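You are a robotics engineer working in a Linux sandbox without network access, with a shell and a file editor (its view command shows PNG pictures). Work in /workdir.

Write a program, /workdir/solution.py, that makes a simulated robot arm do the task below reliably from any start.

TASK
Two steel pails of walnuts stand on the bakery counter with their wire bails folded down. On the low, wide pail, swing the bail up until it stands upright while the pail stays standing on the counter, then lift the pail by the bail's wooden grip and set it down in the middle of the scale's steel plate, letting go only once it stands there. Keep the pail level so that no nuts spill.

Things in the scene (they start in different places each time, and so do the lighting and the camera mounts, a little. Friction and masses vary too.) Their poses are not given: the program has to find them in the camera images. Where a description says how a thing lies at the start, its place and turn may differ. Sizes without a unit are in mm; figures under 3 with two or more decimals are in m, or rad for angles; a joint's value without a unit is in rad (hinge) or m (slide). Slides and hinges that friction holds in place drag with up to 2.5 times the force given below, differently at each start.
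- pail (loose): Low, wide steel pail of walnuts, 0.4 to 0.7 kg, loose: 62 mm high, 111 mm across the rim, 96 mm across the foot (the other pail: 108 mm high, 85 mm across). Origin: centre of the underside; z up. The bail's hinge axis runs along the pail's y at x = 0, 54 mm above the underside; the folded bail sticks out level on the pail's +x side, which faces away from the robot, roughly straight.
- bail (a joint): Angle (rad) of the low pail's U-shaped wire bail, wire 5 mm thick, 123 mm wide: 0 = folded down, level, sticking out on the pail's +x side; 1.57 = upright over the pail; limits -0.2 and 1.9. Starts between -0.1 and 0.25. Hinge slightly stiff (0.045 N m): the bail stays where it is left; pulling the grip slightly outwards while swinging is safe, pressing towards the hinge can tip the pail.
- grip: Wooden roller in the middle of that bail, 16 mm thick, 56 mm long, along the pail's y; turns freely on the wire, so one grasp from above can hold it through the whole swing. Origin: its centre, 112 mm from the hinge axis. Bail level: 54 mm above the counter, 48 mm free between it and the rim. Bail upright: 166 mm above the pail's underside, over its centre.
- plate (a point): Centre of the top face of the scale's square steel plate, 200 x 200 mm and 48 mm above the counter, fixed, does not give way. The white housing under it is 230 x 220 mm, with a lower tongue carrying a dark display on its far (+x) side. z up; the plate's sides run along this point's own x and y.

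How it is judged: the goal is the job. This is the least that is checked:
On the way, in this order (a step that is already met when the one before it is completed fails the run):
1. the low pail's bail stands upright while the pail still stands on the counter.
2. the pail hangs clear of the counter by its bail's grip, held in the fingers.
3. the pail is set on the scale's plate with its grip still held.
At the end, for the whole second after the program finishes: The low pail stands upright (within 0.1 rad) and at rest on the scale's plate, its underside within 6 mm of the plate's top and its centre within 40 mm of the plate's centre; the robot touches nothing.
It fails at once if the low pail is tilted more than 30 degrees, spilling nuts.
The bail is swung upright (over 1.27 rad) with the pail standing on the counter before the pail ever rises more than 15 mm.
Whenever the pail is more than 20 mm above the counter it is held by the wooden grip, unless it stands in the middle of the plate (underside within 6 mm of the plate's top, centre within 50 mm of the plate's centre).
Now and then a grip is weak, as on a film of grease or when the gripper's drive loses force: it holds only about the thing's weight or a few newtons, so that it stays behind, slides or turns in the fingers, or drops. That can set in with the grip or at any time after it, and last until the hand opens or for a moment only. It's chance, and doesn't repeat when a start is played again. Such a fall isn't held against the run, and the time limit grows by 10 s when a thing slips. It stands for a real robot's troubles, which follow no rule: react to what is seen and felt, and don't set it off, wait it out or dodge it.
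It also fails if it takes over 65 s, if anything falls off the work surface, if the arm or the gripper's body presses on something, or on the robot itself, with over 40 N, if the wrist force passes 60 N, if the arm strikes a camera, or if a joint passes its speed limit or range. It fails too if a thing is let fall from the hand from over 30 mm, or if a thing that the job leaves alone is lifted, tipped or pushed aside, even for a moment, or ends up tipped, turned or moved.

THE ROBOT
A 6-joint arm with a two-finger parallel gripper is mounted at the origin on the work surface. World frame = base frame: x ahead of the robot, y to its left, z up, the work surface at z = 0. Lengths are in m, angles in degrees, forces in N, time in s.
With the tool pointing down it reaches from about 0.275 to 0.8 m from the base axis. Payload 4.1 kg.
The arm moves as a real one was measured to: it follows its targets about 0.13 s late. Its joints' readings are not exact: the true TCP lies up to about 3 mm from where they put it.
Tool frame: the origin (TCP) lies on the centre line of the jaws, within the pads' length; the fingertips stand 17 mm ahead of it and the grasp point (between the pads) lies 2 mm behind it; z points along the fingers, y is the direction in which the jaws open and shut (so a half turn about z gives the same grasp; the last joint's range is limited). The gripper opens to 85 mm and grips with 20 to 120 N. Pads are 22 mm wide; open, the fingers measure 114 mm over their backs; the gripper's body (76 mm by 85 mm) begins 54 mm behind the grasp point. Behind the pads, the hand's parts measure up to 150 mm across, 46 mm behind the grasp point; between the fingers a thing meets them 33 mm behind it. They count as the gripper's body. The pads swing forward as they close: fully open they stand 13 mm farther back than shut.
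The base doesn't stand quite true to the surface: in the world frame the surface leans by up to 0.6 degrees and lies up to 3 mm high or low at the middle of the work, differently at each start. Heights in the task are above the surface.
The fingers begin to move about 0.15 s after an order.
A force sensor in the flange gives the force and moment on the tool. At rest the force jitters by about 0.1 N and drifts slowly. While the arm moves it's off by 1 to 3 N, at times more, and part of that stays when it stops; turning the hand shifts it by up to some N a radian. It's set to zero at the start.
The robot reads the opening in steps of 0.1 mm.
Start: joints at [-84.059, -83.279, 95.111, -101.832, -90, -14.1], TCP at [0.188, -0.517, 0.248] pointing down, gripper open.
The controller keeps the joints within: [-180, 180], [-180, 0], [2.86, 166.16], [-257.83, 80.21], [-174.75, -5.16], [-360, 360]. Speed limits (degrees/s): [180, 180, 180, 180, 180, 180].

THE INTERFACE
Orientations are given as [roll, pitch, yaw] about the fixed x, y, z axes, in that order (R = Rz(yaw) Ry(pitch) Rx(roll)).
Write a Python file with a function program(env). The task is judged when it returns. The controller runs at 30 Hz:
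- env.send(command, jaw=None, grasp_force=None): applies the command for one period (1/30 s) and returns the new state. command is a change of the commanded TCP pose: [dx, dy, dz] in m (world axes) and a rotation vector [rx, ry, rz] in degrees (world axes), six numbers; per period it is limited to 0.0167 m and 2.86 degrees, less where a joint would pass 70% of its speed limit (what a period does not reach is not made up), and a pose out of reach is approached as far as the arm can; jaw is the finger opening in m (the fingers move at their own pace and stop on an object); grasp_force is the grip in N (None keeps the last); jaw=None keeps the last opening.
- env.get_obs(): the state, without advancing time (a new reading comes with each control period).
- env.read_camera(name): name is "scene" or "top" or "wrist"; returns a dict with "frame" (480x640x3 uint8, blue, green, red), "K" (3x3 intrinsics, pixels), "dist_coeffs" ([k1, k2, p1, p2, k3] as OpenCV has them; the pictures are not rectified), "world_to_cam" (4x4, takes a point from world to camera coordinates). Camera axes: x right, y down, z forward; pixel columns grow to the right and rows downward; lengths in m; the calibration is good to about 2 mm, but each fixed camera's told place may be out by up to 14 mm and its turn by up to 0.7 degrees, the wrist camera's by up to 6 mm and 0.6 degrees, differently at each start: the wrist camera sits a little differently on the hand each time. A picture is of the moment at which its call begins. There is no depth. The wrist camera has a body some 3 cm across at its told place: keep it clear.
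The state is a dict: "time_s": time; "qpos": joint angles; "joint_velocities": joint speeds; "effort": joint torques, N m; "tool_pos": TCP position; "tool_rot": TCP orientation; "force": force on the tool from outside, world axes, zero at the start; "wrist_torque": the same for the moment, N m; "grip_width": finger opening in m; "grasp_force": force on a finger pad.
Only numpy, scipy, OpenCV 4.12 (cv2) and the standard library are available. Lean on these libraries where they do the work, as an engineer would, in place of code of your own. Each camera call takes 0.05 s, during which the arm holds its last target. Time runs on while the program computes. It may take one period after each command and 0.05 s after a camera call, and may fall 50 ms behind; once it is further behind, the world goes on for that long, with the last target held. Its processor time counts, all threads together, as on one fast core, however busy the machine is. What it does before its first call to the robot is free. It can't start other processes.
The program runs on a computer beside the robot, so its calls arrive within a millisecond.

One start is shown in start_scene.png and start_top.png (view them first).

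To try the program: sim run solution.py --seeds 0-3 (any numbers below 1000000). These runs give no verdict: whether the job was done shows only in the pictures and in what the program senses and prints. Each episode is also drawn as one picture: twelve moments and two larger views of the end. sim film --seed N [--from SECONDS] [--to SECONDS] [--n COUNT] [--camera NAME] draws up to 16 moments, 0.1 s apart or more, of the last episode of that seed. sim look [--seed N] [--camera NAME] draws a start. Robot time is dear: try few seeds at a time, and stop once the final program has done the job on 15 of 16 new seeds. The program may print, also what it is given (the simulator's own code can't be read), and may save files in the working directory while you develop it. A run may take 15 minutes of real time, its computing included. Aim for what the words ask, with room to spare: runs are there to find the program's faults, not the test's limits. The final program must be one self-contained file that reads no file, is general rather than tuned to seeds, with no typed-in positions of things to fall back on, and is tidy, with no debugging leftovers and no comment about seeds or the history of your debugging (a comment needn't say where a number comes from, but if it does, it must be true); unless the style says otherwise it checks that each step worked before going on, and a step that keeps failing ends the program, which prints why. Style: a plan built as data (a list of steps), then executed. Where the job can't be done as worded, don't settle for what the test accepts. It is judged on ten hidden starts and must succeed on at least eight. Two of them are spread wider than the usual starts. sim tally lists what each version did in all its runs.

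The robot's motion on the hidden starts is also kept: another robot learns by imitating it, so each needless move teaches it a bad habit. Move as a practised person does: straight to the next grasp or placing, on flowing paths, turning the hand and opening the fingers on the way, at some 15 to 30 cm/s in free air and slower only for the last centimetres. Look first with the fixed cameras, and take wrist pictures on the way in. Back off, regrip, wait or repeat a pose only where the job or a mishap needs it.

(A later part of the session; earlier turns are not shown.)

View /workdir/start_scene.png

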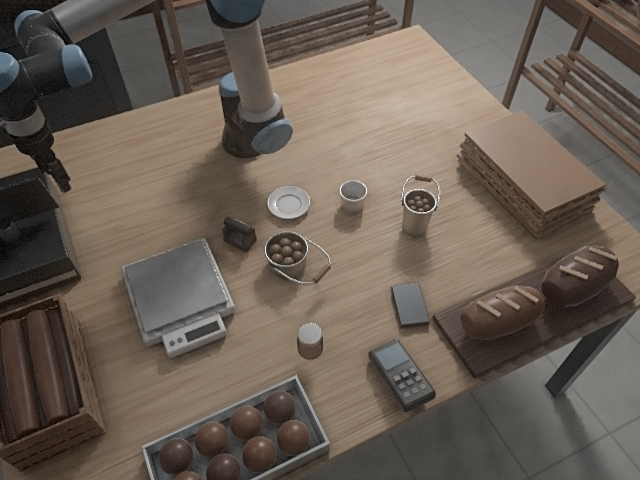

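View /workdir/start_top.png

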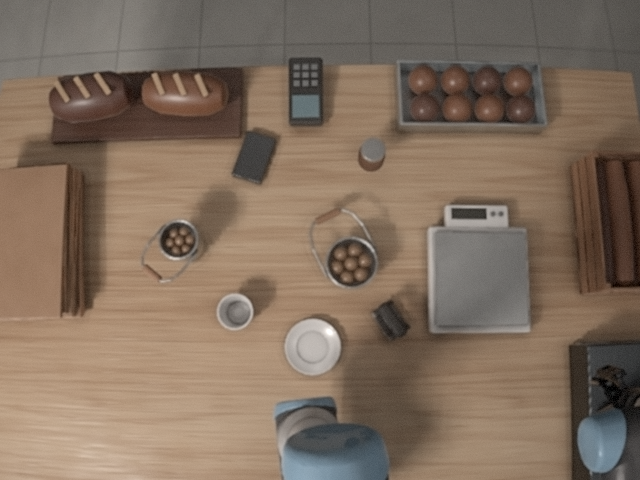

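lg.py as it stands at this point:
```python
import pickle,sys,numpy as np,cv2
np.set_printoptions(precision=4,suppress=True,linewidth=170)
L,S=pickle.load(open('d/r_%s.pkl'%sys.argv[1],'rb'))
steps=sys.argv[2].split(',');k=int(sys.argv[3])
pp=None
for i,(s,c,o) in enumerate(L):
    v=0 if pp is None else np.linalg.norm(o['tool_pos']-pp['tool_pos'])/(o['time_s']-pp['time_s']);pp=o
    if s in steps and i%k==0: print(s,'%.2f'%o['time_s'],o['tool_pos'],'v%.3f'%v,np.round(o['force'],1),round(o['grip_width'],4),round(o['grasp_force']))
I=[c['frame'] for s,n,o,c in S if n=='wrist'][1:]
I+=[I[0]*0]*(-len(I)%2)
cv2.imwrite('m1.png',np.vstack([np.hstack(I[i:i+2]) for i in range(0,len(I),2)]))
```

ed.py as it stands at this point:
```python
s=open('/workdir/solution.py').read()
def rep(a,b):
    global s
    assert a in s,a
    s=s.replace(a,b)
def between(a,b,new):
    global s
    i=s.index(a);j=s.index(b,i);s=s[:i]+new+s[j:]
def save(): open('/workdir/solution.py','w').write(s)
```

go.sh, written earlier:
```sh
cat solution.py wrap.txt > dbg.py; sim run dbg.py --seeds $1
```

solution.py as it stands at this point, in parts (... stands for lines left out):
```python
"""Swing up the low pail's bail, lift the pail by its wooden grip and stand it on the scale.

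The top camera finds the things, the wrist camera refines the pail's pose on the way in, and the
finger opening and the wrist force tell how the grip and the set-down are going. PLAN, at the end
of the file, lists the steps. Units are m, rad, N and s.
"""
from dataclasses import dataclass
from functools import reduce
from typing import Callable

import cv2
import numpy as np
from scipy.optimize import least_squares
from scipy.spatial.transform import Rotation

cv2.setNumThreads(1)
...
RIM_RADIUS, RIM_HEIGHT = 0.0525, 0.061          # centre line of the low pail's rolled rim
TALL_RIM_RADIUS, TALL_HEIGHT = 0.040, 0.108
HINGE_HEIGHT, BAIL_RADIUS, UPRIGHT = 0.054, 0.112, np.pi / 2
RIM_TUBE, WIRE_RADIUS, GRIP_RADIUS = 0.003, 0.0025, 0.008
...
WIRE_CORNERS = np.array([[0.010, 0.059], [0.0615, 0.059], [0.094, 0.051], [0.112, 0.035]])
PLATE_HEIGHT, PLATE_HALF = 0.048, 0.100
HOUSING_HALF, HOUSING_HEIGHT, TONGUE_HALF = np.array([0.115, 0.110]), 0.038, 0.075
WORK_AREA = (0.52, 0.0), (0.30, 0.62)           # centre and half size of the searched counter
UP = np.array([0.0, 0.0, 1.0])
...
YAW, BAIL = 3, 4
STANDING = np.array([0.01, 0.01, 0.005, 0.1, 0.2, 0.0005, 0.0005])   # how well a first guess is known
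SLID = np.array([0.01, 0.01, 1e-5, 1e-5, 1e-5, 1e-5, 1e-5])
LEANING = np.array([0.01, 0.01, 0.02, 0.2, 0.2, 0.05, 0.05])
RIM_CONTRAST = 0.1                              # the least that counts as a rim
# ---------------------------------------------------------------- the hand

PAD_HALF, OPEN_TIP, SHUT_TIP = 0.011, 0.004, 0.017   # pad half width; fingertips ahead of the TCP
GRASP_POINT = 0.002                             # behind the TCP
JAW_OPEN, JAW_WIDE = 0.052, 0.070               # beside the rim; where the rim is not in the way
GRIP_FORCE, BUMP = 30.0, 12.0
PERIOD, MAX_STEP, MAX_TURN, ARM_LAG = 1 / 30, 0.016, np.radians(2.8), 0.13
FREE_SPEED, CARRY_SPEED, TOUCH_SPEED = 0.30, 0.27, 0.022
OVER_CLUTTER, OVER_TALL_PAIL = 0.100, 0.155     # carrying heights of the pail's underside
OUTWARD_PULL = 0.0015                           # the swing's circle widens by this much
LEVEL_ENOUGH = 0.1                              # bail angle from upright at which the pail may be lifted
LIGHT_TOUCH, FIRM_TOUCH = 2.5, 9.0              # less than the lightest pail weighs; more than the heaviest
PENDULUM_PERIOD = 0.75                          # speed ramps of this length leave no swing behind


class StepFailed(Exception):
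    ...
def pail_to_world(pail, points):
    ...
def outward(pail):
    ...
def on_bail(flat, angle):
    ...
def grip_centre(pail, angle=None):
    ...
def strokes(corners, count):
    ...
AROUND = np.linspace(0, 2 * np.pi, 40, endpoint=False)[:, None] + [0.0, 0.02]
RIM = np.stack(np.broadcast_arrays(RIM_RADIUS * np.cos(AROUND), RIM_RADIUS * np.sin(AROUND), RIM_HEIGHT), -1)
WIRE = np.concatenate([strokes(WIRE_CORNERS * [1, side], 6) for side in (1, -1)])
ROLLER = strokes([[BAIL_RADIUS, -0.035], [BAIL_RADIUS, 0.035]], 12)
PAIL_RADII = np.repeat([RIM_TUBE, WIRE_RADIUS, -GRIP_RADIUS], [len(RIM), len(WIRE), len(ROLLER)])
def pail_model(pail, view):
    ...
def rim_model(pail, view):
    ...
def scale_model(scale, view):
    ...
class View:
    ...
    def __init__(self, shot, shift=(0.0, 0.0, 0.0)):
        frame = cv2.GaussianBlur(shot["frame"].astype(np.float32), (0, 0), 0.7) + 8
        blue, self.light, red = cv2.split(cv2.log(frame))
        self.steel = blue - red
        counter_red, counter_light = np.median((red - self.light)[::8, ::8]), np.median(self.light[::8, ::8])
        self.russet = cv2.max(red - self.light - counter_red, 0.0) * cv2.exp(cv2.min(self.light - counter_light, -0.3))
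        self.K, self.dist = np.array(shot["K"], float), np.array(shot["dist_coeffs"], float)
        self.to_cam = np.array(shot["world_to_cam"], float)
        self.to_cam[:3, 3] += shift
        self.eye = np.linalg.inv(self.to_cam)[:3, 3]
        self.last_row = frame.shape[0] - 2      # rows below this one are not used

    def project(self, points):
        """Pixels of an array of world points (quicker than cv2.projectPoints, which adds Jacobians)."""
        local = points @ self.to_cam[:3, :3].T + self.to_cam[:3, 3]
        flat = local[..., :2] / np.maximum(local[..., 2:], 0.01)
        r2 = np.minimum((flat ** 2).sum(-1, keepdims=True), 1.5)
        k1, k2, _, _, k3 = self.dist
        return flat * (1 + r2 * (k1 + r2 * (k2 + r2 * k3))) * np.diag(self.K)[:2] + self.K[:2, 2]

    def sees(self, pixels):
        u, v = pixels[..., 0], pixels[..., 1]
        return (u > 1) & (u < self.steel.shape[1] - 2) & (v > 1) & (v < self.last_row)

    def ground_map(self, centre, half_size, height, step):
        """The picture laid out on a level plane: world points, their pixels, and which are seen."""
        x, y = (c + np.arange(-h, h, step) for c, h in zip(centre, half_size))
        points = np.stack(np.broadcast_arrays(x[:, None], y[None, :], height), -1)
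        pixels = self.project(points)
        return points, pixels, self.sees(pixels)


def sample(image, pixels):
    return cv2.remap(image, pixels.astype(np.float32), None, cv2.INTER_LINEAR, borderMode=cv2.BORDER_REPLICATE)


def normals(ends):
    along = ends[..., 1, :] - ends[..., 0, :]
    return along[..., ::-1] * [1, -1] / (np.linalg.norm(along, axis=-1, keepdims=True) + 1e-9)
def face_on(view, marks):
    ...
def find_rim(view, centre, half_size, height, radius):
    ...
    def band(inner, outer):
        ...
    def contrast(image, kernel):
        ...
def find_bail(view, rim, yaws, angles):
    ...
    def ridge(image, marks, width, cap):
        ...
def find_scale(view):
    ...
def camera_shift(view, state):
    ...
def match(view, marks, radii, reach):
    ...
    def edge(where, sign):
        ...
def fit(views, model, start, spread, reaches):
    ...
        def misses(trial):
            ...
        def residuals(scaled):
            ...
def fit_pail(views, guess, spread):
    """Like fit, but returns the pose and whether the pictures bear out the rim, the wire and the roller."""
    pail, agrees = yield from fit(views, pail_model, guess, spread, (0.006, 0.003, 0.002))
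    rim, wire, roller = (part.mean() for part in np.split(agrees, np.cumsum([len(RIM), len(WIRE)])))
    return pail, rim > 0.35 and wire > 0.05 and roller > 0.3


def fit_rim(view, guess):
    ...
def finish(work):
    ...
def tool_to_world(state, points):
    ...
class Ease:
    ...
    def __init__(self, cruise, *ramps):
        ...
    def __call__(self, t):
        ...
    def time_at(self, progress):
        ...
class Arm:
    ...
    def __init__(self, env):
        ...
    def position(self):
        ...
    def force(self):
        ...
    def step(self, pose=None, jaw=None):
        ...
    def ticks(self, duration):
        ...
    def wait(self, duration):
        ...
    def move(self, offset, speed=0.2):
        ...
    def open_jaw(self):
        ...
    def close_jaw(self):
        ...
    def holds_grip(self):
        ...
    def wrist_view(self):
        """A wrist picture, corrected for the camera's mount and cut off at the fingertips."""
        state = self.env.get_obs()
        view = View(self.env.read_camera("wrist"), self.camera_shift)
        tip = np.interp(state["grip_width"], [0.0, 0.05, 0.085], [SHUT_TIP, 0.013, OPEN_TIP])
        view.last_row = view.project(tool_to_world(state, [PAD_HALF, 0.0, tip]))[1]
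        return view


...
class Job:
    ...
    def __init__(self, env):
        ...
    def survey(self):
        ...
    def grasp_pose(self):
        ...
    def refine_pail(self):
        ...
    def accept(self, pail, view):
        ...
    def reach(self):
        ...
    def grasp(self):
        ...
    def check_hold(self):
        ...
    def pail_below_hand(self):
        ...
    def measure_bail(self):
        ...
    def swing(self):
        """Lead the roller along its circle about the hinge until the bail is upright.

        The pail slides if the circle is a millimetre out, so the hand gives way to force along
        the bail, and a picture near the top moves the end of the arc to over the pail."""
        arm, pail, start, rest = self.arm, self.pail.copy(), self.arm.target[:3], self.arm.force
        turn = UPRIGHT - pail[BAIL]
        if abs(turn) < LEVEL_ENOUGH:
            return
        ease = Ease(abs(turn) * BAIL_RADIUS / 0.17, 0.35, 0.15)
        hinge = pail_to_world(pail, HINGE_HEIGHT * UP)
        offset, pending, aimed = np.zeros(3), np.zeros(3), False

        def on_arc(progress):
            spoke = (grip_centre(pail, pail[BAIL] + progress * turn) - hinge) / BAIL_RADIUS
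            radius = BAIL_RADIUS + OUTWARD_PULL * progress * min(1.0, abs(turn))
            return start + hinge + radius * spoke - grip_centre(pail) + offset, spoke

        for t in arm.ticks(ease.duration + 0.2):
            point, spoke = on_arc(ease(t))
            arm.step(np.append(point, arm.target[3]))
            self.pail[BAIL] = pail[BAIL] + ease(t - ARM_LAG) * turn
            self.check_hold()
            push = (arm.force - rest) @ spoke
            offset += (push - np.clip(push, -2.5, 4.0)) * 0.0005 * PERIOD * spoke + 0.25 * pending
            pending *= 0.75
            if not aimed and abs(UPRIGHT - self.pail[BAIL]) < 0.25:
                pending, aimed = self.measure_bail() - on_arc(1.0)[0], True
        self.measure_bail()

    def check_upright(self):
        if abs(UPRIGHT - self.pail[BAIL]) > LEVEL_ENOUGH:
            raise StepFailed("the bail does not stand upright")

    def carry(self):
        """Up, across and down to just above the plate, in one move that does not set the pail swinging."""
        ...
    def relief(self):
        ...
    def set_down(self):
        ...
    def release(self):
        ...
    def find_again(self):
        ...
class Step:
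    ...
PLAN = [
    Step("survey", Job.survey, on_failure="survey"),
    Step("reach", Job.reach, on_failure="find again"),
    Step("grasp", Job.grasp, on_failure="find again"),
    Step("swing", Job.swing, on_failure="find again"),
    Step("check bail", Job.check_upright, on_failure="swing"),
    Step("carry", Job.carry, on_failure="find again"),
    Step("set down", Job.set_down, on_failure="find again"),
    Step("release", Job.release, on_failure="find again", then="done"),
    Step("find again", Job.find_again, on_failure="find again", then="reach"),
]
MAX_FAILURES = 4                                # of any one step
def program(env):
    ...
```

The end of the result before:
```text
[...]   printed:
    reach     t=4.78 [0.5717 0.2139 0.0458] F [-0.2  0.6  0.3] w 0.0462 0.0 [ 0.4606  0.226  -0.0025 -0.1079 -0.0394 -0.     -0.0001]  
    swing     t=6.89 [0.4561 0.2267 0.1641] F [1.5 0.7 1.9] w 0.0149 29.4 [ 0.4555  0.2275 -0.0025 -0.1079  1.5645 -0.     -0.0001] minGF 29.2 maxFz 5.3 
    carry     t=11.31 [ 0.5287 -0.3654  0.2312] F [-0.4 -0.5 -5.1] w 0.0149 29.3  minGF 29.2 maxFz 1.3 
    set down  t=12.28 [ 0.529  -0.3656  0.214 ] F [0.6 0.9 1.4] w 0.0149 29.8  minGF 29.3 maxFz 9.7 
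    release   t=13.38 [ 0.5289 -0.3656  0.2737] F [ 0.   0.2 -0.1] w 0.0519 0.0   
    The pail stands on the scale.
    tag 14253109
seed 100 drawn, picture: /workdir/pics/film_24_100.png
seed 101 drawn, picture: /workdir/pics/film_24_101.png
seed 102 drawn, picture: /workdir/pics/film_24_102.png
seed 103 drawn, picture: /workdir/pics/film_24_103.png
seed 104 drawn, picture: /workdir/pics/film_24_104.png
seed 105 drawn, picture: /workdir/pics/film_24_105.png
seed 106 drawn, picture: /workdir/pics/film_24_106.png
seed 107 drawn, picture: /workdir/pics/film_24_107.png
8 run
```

```bash
cd /workdir; cat > sw.py <<'E'
from solution import *
import pickle,sys
np.set_printoptions(precision=1,suppress=True,linewidth=220)
for tag in sys.argv[1:]:
    L,S=pickle.load(open('d/r_%s.pkl'%tag,'rb'))
    g=[o for s,c,o in L if s=='grasp'][-1];y=np.radians(g['tool_rot'][2]+90);ex=np.array([np.cos(y),np.sin(y),0])
    W=[o for s,c,o in L if s=='swing'][:56];C=[o['force'][2] for s,c,o in L if s=='carry']
    print(tag,'W',round(g['force'][2]-np.median(C),1))
    F=np.array([o['force']-g['force'] for o in W]);P=np.array([o['tool_pos']-g['tool_pos'] for o in W])*1000
    n=len(W)//4*4;m=lambda a:a[:n].reshape(-1,4).mean(1)
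    print(' x ',m(P@ex));print(' z ',m(P[:,2]));print(' fx',m(F@ex));print(' fz',m(F[:,2]))
E
python3 sw.py 14237601 14248691 14232750 14234143 14232674 14249002 14253109; sim film --seed 100 --from 5.2 --to 8.2 --n 16 --camera wrist;  python3 lg.py 14237601 none 1
```

View /workdir/m1.png

```text
14237601 W 5.9
 x  [  -0.    -0.3   -1.7   -5.9  -14.7  -27.8  -44.4  -63.8  -85.1 -103.2 -116.8 -123.6 -125.9 -126.8]
 z  [  0.    1.3   7.9  22.   40.7  58.8  74.1  85.8  93.5  97.1  99.4 100.7 101.1 101.2]
 fx [0.4 1.3 1.1 1.6 2.2 2.6 2.4 2.2 1.6 2.8 1.2 1.6 1.9 2.3]
 fz [-0.5 -2.3 -3.  -2.8 -2.1 -1.6 -1.1  0.1  0.2  1.  -1.7 -2.4 -3.2 -2.4]
14248691 W 6.4
 x  [  -0.    -0.4   -1.9   -6.6  -16.   -29.7  -46.9  -66.6  -88.7 -102.4 -108.4 -109.9 -110.1 -110.7]
 z  [ 0.   1.3  8.  21.9 40.2 57.9 72.7 83.7 90.8 93.  92.9 92.5 92.3 92.3]
 fx [-0.1  0.8  0.1 -0.5 -0.   0.  -0.1 -0.1 -0.   1.2 -0.5  0.4  0.3  0.7]
 fz [-1.2 -3.  -3.9 -4.3 -4.7 -5.1 -4.3 -4.5 -3.2 -3.8 -6.4 -4.4 -4.  -3.5]
14232750 W 5.4
 x  [  -0.    -0.4   -2.4   -7.9  -18.4  -33.2  -51.2  -71.3  -92.8 -103.  -107.  -107.8]
 z  [ 0.   1.3  7.8 21.4 39.1 55.9 69.6 79.3 85.2 86.2 85.9 85.5]
 fx [ 0.5  1.4  1.2  0.4 -1.1  0.4  0.   1.3  0.8  0.6  0.8  0.7]
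 fz [-0.8 -2.3 -2.8 -3.6 -2.6 -2.9 -2.8 -4.2 -3.2 -3.2 -4.5 -4.9]
14234143 W 6.3
 x  [  -0.    -0.2   -1.1   -4.6  -12.3  -24.4  -40.1  -58.8  -79.2  -99.8 -106.2 -108. ]
 z  [  0.    1.4   8.1  22.4  41.5  60.2  76.4  89.2  97.7 102.3 102.3 101.8]
 fx [ 0.   0.6  0.8  1.1 -0.1 -0.7 -1.8 -1.6 -1.3 -0.1 -0.1 -0.4]
 fz [-0.  -0.9 -0.7 -0.8 -0.6 -2.  -1.7 -3.4 -5.  -4.6 -4.2 -2.5]
14232674 W 6.7
 x  [  -0.    -0.1   -0.5   -2.7   -8.7  -19.1  -33.4  -50.9  -70.8  -92.3 -105.8 -112.3 -114.3]
 z  [  0.    1.3   8.1  22.6  42.3  62.1  79.6  94.  104.6 111.2 113.3 113.8 113.8]
 fx [0.4 0.8 1.1 1.1 0.8 2.2 2.3 0.2 0.7 1.5 1.6 0.7 1.1]
 fz [-0.4 -1.6 -2.3 -3.1 -3.3 -1.8 -1.5 -0.5  1.6  2.2  3.3  2.   2.3]
14249002 W 6.4
 x  [  -0.    -0.1   -0.6   -2.9   -9.1  -19.8  -34.3  -52.1  -72.1  -93.3 -106.6 -113.5 -115.8]
 z  [  0.    1.4   8.2  22.8  42.5  62.2  79.6  93.8 104.1 110.4 112.5 113.  113.1]
 fx [0.  1.1 1.2 2.  1.1 1.4 1.2 1.3 0.8 1.5 1.4 1.2 0.8]
 fz [-0.3 -2.  -3.  -3.2 -2.1 -1.4 -1.3 -0.   0.1  4.   3.1  0.5  0. ]
14253109 W 4.6
 x  [  -0.    -0.    -0.1   -1.7   -7.   -16.6  -30.1  -47.1  -66.7  -87.9 -104.1 -112.4 -115.7]
 z  [  0.    1.4   8.2  22.9  42.8  63.1  81.2  96.3 107.6 114.9 118.1 118.8 119. ]
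 fx [0.2 0.6 1.8 1.3 1.8 1.5 3.6 1.5 1.4 0.7 2.  1.5 1.4]
 fz [ 0.  -0.7 -2.1 -1.6 -1.  -0.7 -0.7 -0.5  0.7  2.8  4.8  2.9  2.1]
picture: /workdir/pics/part_0_100.png
```

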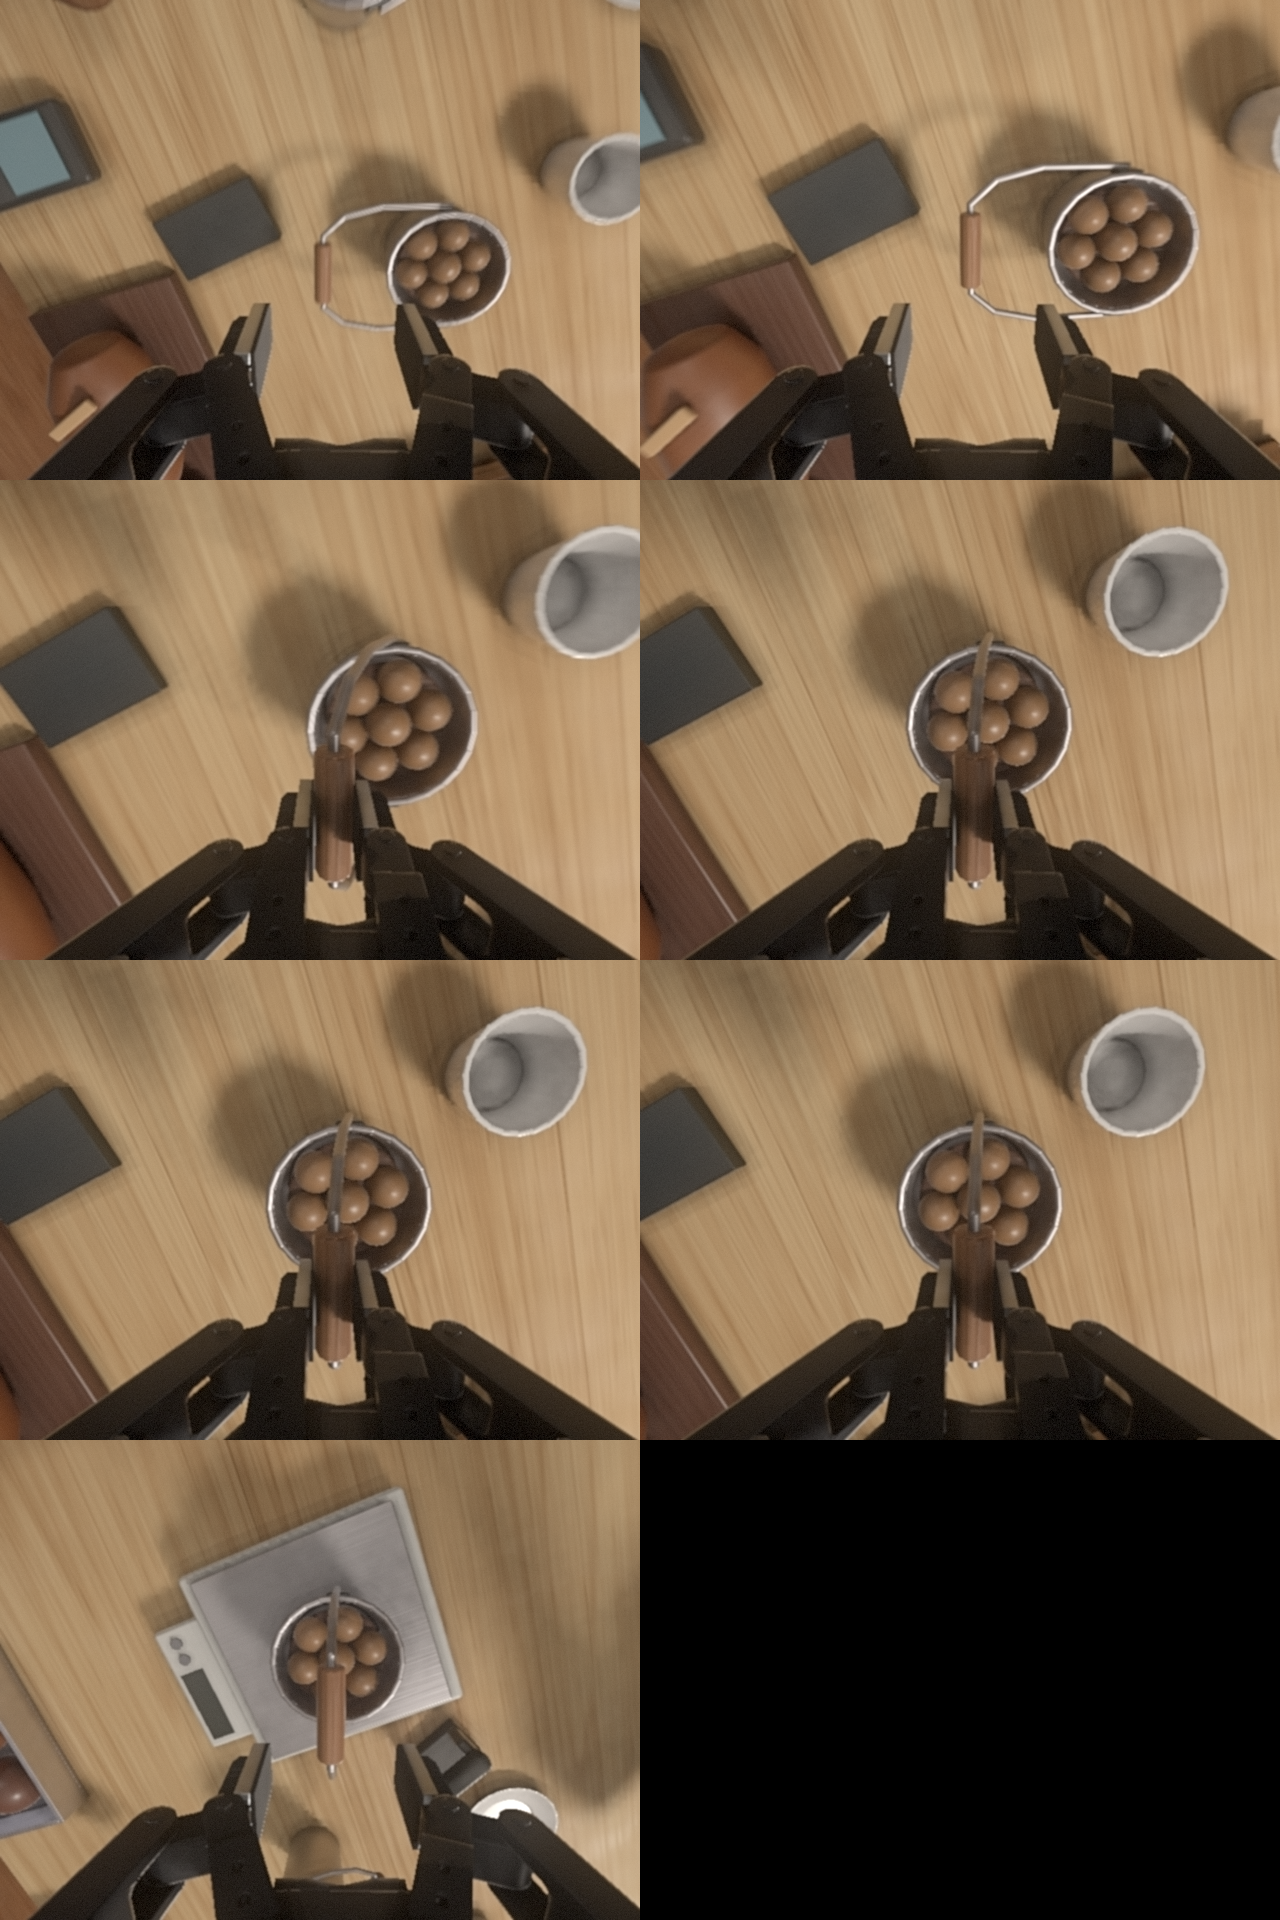

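```bash
cd /workdir; cat > t2.py <<'E'
from solution import *
import pickle,sys
np.set_printoptions(precision=1,suppress=True,linewidth=220)
def V(sh,o,c):
    v=View(c,sh);v.last_row=v.project(tool_to_world(o,[PAD_HALF,0,np.interp(o['grip_width'],[0,.05,.085],[.017,.013,.004])]))[1];return v
for tag in sys.argv[1:]:
    L,S=pickle.load(open('d/r_%s.pkl'%tag,'rb'));sh=camera_shift(View(S[1][3]),S[1][2])
    g=[o for s,c,o in L if s=='grasp'][0];y=np.radians(g['tool_rot'][2]+90);ex=np.array([np.cos(y),np.sin(y),0])
    W=[V(sh,o,c) for s,n,o,c in S[2:4]]
    rim,_=find_rim(W[0],(g['tool_pos']-.11*ex)[:2],(.03,.03),RIM_HEIGHT,RIM_RADIUS)
    p=find_bail(W[0],rim,y+np.arange(-.1,.1,.02),np.arange(-.2,.4,.05));p,_=finish(fit_pail(W,p,STANDING))
    r=[]
    for s,n,o,c in S[2:]:
        if s not in('swing','reach'):continue
        v=V(sh,o,c);q=fit_rim(v,p);q=finish(fit([v],rim_model,q,np.array([.01,.01,.01,1e-5,1e-5,1e-5,1e-5]),(.003,.002)))[0]
        h=(o['tool_pos']-q[:3])@ex
        r.append('%s dx %.1f dz %.1f'%(s[0],(q[:3]-p[:3])@ex*1e3,(q[2]-p[2])*1e3)+(' h %.0f e %.1f Fz %.1f'%(h*1e3,(o['tool_pos'][2]+.002-q[2]-.054-np.sqrt(.112**2-h*h))*1e3,o['force'][2]-g['force'][2]) if s=='swing' else ''))
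    print(tag,'th0 %.2f'%p[4],' | '.join(r))
E
python3 t2.py 14237601 14248691 14232750 14234143 14232674 14249002 14253109 14247546 13974394 13972351 13976213 13971610 14176245
```

```text
14237601 th0 0.15 r dx -0.9 dz -1.5 | r dx -0.8 dz -1.7 | s dx -15.9 dz -0.6 h 40 e 6.5 Fz 1.3 | s dx -27.4 dz -0.1 h 13 e 6.2 Fz -2.4 | s dx -28.4 dz -2.3 h 13 e 8.6 Fz -2.2 | s dx -35.6 dz -1.5 h 7 e 7.7 Fz -3.7
14248691 th0 0.17 r dx 0.2 dz 1.6 | r dx 0.4 dz 0.2 | s dx 0.6 dz 0.9 h 25 e -0.7 Fz -2.9 | s dx -11.1 dz 1.3 h 11 e -1.0 Fz -3.3 | s dx -11.6 dz 1.3 h 12 e -1.0 Fz -3.3 | s dx -22.4 dz 0.9 h 11 e -0.3 Fz -4.0
14232750 th0 0.24 r dx 0.6 dz 0.9 | r dx -0.2 dz -0.1 | s dx 1.4 dz 1.1 h 24 e -0.9 Fz -2.8 | s dx -3.8 dz 0.6 h 5 e -0.7 Fz -3.7
14234143 th0 0.09 r dx -0.4 dz -0.4 | r dx -0.6 dz -1.4 | s dx 4.2 dz -0.1 h 21 e -0.1 Fz -5.5 | s dx 2.1 dz -0.5 h 2 e 0.2 Fz 0.4
14232674 th0 0.00 r dx -0.1 dz -0.7 | r dx -0.8 dz -1.4 | s dx -3.1 dz -0.6 h 27 e 2.5 Fz 2.4 | s dx -3.1 dz 0.6 h 1 e 1.5 Fz 2.6
14249002 th0 0.01 r dx -0.4 dz -1.2 | r dx -1.2 dz -1.7 | s dx -4.5 dz 0.4 h 27 e 2.0 Fz 5.8 | s dx -3.6 dz 1.1 h -1 e 1.3 Fz 0.1
14253109 th0 -0.04 r dx -0.4 dz -0.6 | r dx -0.3 dz -0.6 | s dx -5.0 dz 0.4 h 28 e 2.1 Fz 2.4 | s dx -5.0 dz 0.5 h 1 e 2.1 Fz 1.4
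14247546 th0 -0.02 r dx -0.0 dz -0.6 | r dx -0.8 dz -1.1 | s dx -2.3 dz 0.5 h 28 e 1.4 Fz 2.7 | s dx -1.7 dz 2.1 h -0 e 0.1 Fz 2.2
13974394 th0 -0.08 r dx -0.1 dz 0.1 | r dx -0.9 dz -1.4 | s dx 2.7 dz 0.4 h 20 e -0.2 Fz -3.1 | s dx 2.8 dz 0.8 h -0 e -0.5 Fz -0.1
13972351 th0 0.18 r dx 0.9 dz 1.9 | r dx 0.1 dz 0.4 | s dx -1.9 dz 0.9 h 27 e 0.7 Fz 2.2 | s dx -1.5 dz -0.3 h -0 e 2.0 Fz 3.0
13976213 th0 0.15 r dx -0.5 dz -0.3 | r dx -0.9 dz -1.9 | s dx -2.6 dz 0.2 h 27 e 1.1 Fz -0.3 | s dx -2.2 dz -0.8 h 0 e 2.0 Fz -0.3
13971610 th0 0.14 r dx -1.0 dz -2.6 | r dx -1.7 dz -2.5 | s dx -2.9 dz -1.5 h 28 e 3.5 Fz 3.6 | s dx -2.4 dz -0.7 h 0 e 2.9 Fz 2.1
Traceback (most recent call last):
  File "/workdir/t2.py", line 15, in <module>
    v=V(sh,o,c);q=fit_rim(v,p);q=finish(fit([v],rim_model,q,np.array([.01,.01,.01,1e-5,1e-5,1e-5,1e-5]),(.003,.002)))[0]
                                 ~~~~~~^^^^^^^^^^^^^^^^^^^^^^^^^^^^^^^^^^^^^^^^^^^^^^^^^^^^^^^^^^^^^^^^^^^^^^^^^^^^^^
  File "/workdir/solution.py", line 316, in finish
    next(work)
    ~~~~^^^^^^
  File "/workdir/solution.py", line 281, in fit
    matches = [match(view, *model(pose, view), reach) for view in views]
                            ~~~~~^^^^^^^^^^^^
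  File "/workdir/solution.py", line 98, in rim_model
    marks, radii = pail_model(pail, view)
                   ~~~~~~~~~~^^^^^^^^^^^^
  File "/workdir/solution.py", line 93, in pail_model
    local = np.concatenate([RIM, on_bail(WIRE, pail[BAIL]), on_bail(ROLLER, pail[BAIL])])
                                               ~~~~^^^^^^
TypeError: 'NoneType' object is not subscriptable
```

```bash
cd /workdir; python3 - <<'E'
from ed import *
rep("        self.last_row = frame.shape[0] - 2      # rows below this one are not used\n","        self.clear = np.ones(frame.shape[:2], np.uint8)     # zero where the hand is in the way\n")
between("    def sees(","    def ground_map",'''    def sees(self, pixels):
        return cv2.remap(self.clear, np.atleast_3d(pixels.astype(np.float32)), None, cv2.INTER_NEAREST) > 0

    def hide_hand(self, state):
        """Mark the fingers, and everything below them in the picture, as not to be used."""
        gap = state["grip_width"] / 2
        tip = np.interp(2 * gap, [0.0, 0.05, 0.085], [SHUT_TIP, 0.013, OPEN_TIP])
        finger = np.array(list(product((-0.013, 0.013), (gap - 0.001, gap + 0.016), (tip, -0.035))))
        for side in (1, -1):
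            corners = self.project(tool_to_world(state, finger * [1, side, 1]))
            cv2.fillConvexPoly(self.clear, cv2.convexHull(corners.astype(np.int32)), 0)
        self.clear[int(self.project(tool_to_world(state, [-0.018, 0.0, tip]))[1]):] = 0

''')
rep("np.atleast_3d(pixels.astype(np.float32))","pixels.astype(np.float32)")
rep("from functools import reduce\n","from functools import reduce\nfrom itertools import product\n")
between('        """A wrist picture, corrected','        return view','''        """A wrist picture, corrected for the camera's mount, with the hand masked out."""
        state = self.env.get_obs()
        view = View(self.env.read_camera("wrist"), self.camera_shift)
        view.hide_hand(state)
''')
save()
E
cat > t3.py <<'E'
from solution import *
import solution as So,pickle,sys
np.set_printoptions(precision=3,suppress=True,linewidth=220)
# reference start angle: from hand travel between grasp and the rim seen near the top
tags='14237601 14248691 14232750 14234143 14232674 14249002 14253109 14247546 13974394 13972351 13976213 13971610'.split()
E=[];out=[]
for tag in tags:
    L,S=pickle.load(open('d/r_%s.pkl'%tag,'rb'));sh=camera_shift(View(S[1][3]),S[1][2])
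    g=[o for s,c,o in L if s=='grasp'][-1];y=np.radians(g['tool_rot'][2]+90);ex=np.array([np.cos(y),np.sin(y),0])
    def V(o,c): v=View(c,sh);v.hide_hand(o);return v
    W=[V(o,c) for s,n,o,c in S[2:4]]
    rim,_=find_rim(W[0],(g['tool_pos']-.11*ex)[:2],(.03,.03),RIM_HEIGHT,RIM_RADIUS)
    p0=find_bail(W[0],rim,y+np.arange(-.24,.25,.03),np.arange(-.25,.4,.05));p1,_=finish(fit_pail(W[:1],p0,STANDING));p,ok=finish(fit([*W],pail_model,p1,STANDING,(.006,.003,.002)))
    s,n,o,c=S[4];q=fit_rim(V(o,c),p);h=(o['tool_pos']-q[:3])@ex
    ref=np.arcsin((np.sqrt(.112**2-h*h)-(o['tool_pos'][2]-g['tool_pos'][2]))/.112)
    E.append([p1[4]-ref,p[4]-ref]);print(tag,np.array([ref,p0[4],p1[4],p[4]]),ok[40:76].mean().round(2),'Fz %.1f'%(o['force'][2]-g['force'][2]),sh*1000)
    im=S[3][3]['frame'].copy();im[W[1].clear==0]//=2;im[W[1].clear==0,0]+=90
    for u,k in zip(W[1].project(pail_model(p,0)[0][:,0]),ok): cv2.circle(im,tuple(np.int32(u+.5)),1,(0,255,0) if k else (0,0,255),-1)
    out.append(cv2.resize(im[130:390,280:600],None,fx=2,fy=2))
print(np.array(E).T*112,np.mean(E,0)*112,np.std(E,0)*112)
cv2.imwrite('m1.png',np.vstack([np.hstack(out[i:i+3]) for i in (0,3)]))
E
python3 t3.py
```

View /workdir/m1.png

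```text
14237601 [ 0.093 -0.     0.072  0.096] 0.83 Fz 0.4 [-1.    2.76  0.24]
14248691 [0.172 0.25  0.175 0.183] 0.86 Fz -3.9 [-2.    2.   -0.76]
14232750 [0.235 0.3   0.232 0.235] 0.97 Fz -3.6 [2.24 0.76 0.52]
14234143 [0.091 0.2   0.098 0.098] 0.89 Fz -5.1 [-1.24 -5.    3.52]
14232674 [-0.015 -0.1    0.017  0.001] 1.0 Fz 2.3 [ 0.24  1.52 -1.76]
14249002 [-0.01  -0.    -0.005 -0.   ] 1.0 Fz 5.1 [ 5.   -2.48 -1.52]
14253109 [-0.061 -0.05  -0.069 -0.072] 0.89 Fz 3.1 [ 1.24 -2.    1.76]
14247546 [-0.036 -0.    -0.01  -0.015] 0.92 Fz 2.9 [ 0.48 -1.24 -2.  ]
13974394 [-0.089 -0.05  -0.083 -0.085] 0.86 Fz -2.4 [ 1.76  2.24 -1.24]
13972351 [0.172 0.15  0.175 0.18 ] 1.0 Fz 2.1 [-4.24  1.24 -0.52]
13976213 [0.134 0.05  0.133 0.141] 0.97 Fz -1.0 [0.48 2.76 1.76]
13971610 [0.12  0.05  0.154 0.147] 0.92 Fz 3.8 [ 0.   -1.24 -3.  ]
[[-2.363  0.419 -0.342  0.755  3.585  0.553 -0.859  2.869  0.668  0.323 -0.062  3.894]
 [ 0.367  1.271  0.054  0.824  1.718  1.064 -1.157  2.336  0.468  0.848  0.775  3.105]] [0.787 0.973] [1.753 1.046]
```

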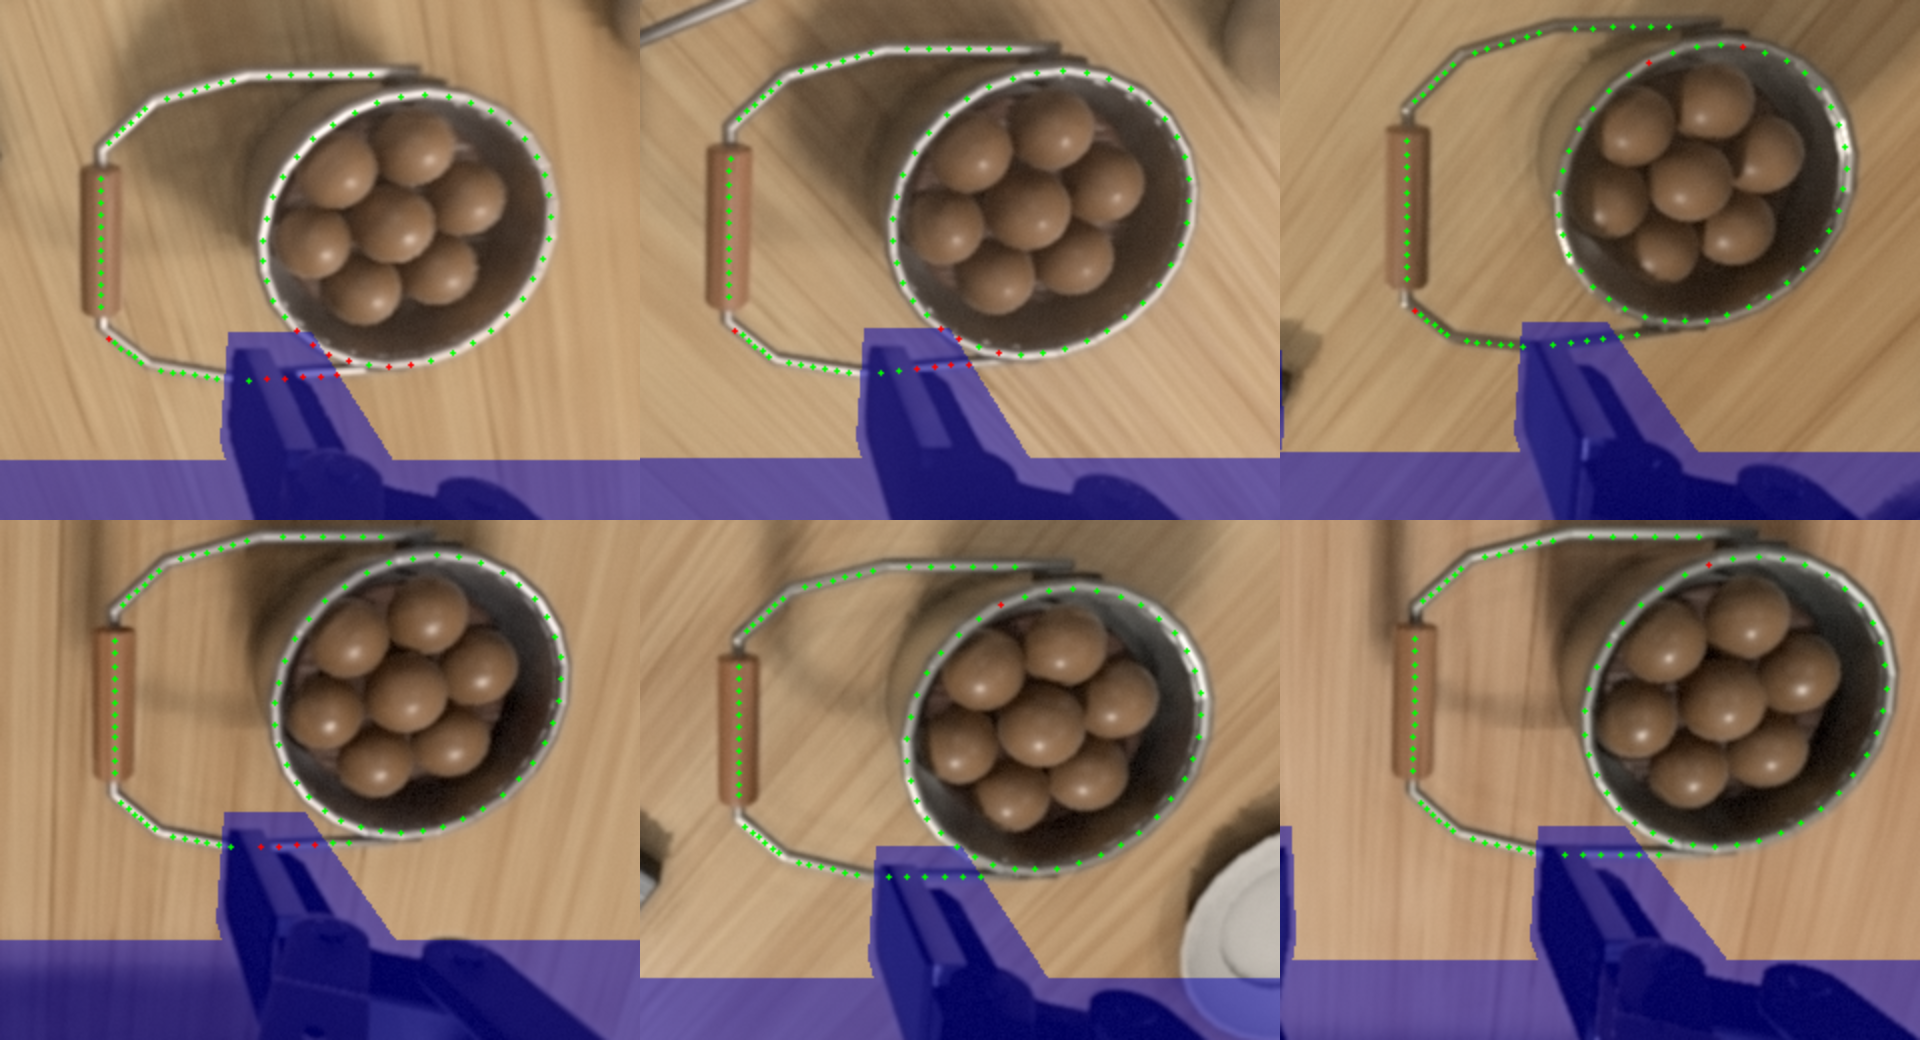

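```bash
cd /workdir; python3 - <<'E'
from ed import *
rep("(0.006, 0.003, 0.002))\n    rim, wire","(0.007, 0.005, 0.003, 0.002))\n    rim, wire")
between('''        """Lead the roller along''',"    def check_upright",'''        """Lead the roller along its circle about the hinge until the bail is upright.

        The pail slides if the circle is a millimetre out. So the hand gives way to force along the
        bail, a picture near the top moves the end of the arc to over the pail, and there the hand
        leans on the bail a little, which keeps the pail's foot from sliding against the stiff hinge."""
        arm, pail, start, rest = self.arm, self.pail.copy(), self.arm.target[:3], self.arm.force
        turn = UPRIGHT - pail[BAIL]
        if abs(turn) < LEVEL_ENOUGH:
            return
        ease = Ease(abs(turn) * BAIL_RADIUS / SWING_SPEED, 0.35, 0.15)
        hinge = pail_to_world(pail, HINGE_HEIGHT * UP)
        offset, pending, aimed = np.zeros(3), np.zeros(3), False

        def on_arc(progress):
            spoke = (grip_centre(pail, pail[BAIL] + progress * turn) - hinge) / BAIL_RADIUS
            radius = BAIL_RADIUS + OUTWARD_PULL * progress * min(1.0, abs(turn))
            return start + hinge + radius * spoke - grip_centre(pail) + offset, spoke

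        for t in arm.ticks(ease.duration + 0.2):
            point, spoke = on_arc(ease(t))
            arm.step(np.append(point, arm.target[3]))
            self.pail[BAIL] = pail[BAIL] + ease(t - ARM_LAG) * turn
            self.check_hold()
            to_go, push = abs(UPRIGHT - self.pail[BAIL]), (arm.force - rest) @ spoke
            wanted = np.clip(push, np.interp(to_go, [0.25, 0.6], [3.0, -2.5]), np.interp(to_go, [0.25, 0.6], [7.0, 4.0]))
            offset += GIVE * (push - wanted) * PERIOD * spoke + 0.25 * pending
            pending *= 0.75
            if not aimed and to_go < 0.25:
                pending, aimed = self.measure_bail() - LEAN * UP - on_arc(1.0)[0], True
        self.measure_bail()

''')
rep("OUTWARD_PULL = 0.0015                           # the swing's circle widens by this much","OUTWARD_PULL, LEAN = 0.001, 0.0005              # the swing's circle widens by this much; it ends this low\nGIVE = 0.0006                                   # m/s for each newton of unwanted force along the bail")
rep("FREE_SPEED, CARRY_SPEED, TOUCH_SPEED = 0.30, 0.27, 0.022","FREE_SPEED, SWING_SPEED, CARRY_SPEED, TOUCH_SPEED = 0.30, 0.16, 0.27, 0.022")
save()
E
sh go.sh 100-100 "" | grep -v picture; sh go.sh 103-104 "" | grep -v picture
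```

```text
seed 100: ran (14.33 s, 0.05 s of it while the program computed)
  peaks (forces smoothed over 0.04 s; joint_speed as a share of its limit): {'wrist_N': 15.61, 'joint_speed': 0.3}
  printed:
    reach     t=4.65 [0.6092 0.197  0.0623] F [-1.5 -0.  -0.4] w 0.0462 0.0 [ 0.5025  0.2291 -0.0008 -0.2917  0.0936 -0.0001  0.    ]  
    swing     t=6.73 [0.4995 0.23   0.1624] F [ 0.2  0.2 -1.3] w 0.0149 29.5 [ 0.4947  0.2297 -0.0008 -0.2917  1.5305 -0.0001  0.    ] minGF 29.2 maxFz 1.0 
    carry     t=10.92 [ 0.4239 -0.2949  0.2272] F [-2.5  0.8 -3.7] w 0.0149 29.3  minGF 29.3 maxFz 1.3 
    set down  t=11.88 [ 0.4243 -0.2951  0.2109] F [-0.5  1.6  2.7] w 0.0149 30.0  minGF 29.3 maxFz 17.9 
    release   t=12.98 [ 0.4241 -0.2951  0.2704] F [-1.9  0.4  0.2] w 0.0519 0.0   
    The pail stands on the scale.
    tag 14384902
1 run
seed 103: ran (12.77 s, 0.08 s of it while the program computed)
  peaks (forces smoothed over 0.04 s; joint_speed as a share of its limit): {'wrist_N': 12.06, 'joint_speed': 0.2}
  printed:
    reach     t=4.25 [ 0.6268 -0.0297  0.0736] F [0.6 0.5 0.1] w 0.0462 0.0 [ 0.5388 -0.0941 -0.0045  0.6306  0.2298 -0.0001 -0.    ]  
    swing     t=6.23 [ 0.5406 -0.0927  0.1578] F [-1.4  1.6  4.6] w 0.0149 29.9 [ 0.5367 -0.0972 -0.0045  0.6306  1.5187 -0.0001 -0.    ] minGF 29.2 maxFz 4.6 
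    carry     t=9.15 [ 0.4016 -0.4127  0.2264] F [-0.5  0.7 -6.4] w 0.0149 29.3  minGF 29.3 maxFz 5.8 
    set down  t=10.32 [ 0.4018 -0.4131  0.2052] F [-0.4  0.4  2.6] w 0.0149 29.9  minGF 29.3 maxFz 13.7 
    release   t=11.42 [ 0.4017 -0.413   0.2647] F [-0.4  1.3 -0.3] w 0.0519 0.0   
    The pail stands on the scale.
    tag 14397029
seed 104: ran (14.45 s, 0.07 s of it while the program computed)
  peaks (forces smoothed over 0.04 s; joint_speed as a share of its limit): {'wrist_N': 10.23, 'joint_speed': 0.39}
  printed:
    reach     t=4.47 [0.4864 0.1311 0.0743] F [-0.5 -1.7  0.5] w 0.0462 0.0 [ 0.4054  0.2057  0.0013 -0.7441  0.1827  0.      0.    ]  
    swing     t=6.48 [0.4053 0.2061 0.1646] F [-1.2 -3.5  7.7] w 0.0149 30.2 [ 0.3975  0.2126  0.0013 -0.7441  1.4802  0.      0.    ] minGF 29.2 maxFz 7.7 
    carry     t=11.00 [ 0.515  -0.4083  0.227 ] F [-0.7 -1.3 -5.9] w 0.0149 29.3  minGF 29.3 maxFz 8.2 
    set down  t=12.00 [ 0.5152 -0.4086  0.2098] F [-1.1 -0.9  2.1] w 0.0149 29.9  minGF 29.3 maxFz 12.5 
    release   t=13.10 [ 0.5151 -0.4085  0.2694] F [-0.9 -0.8 -0.3] w 0.0519 0.0   
    The pail stands on the scale.
    tag 14399108
2 run
```

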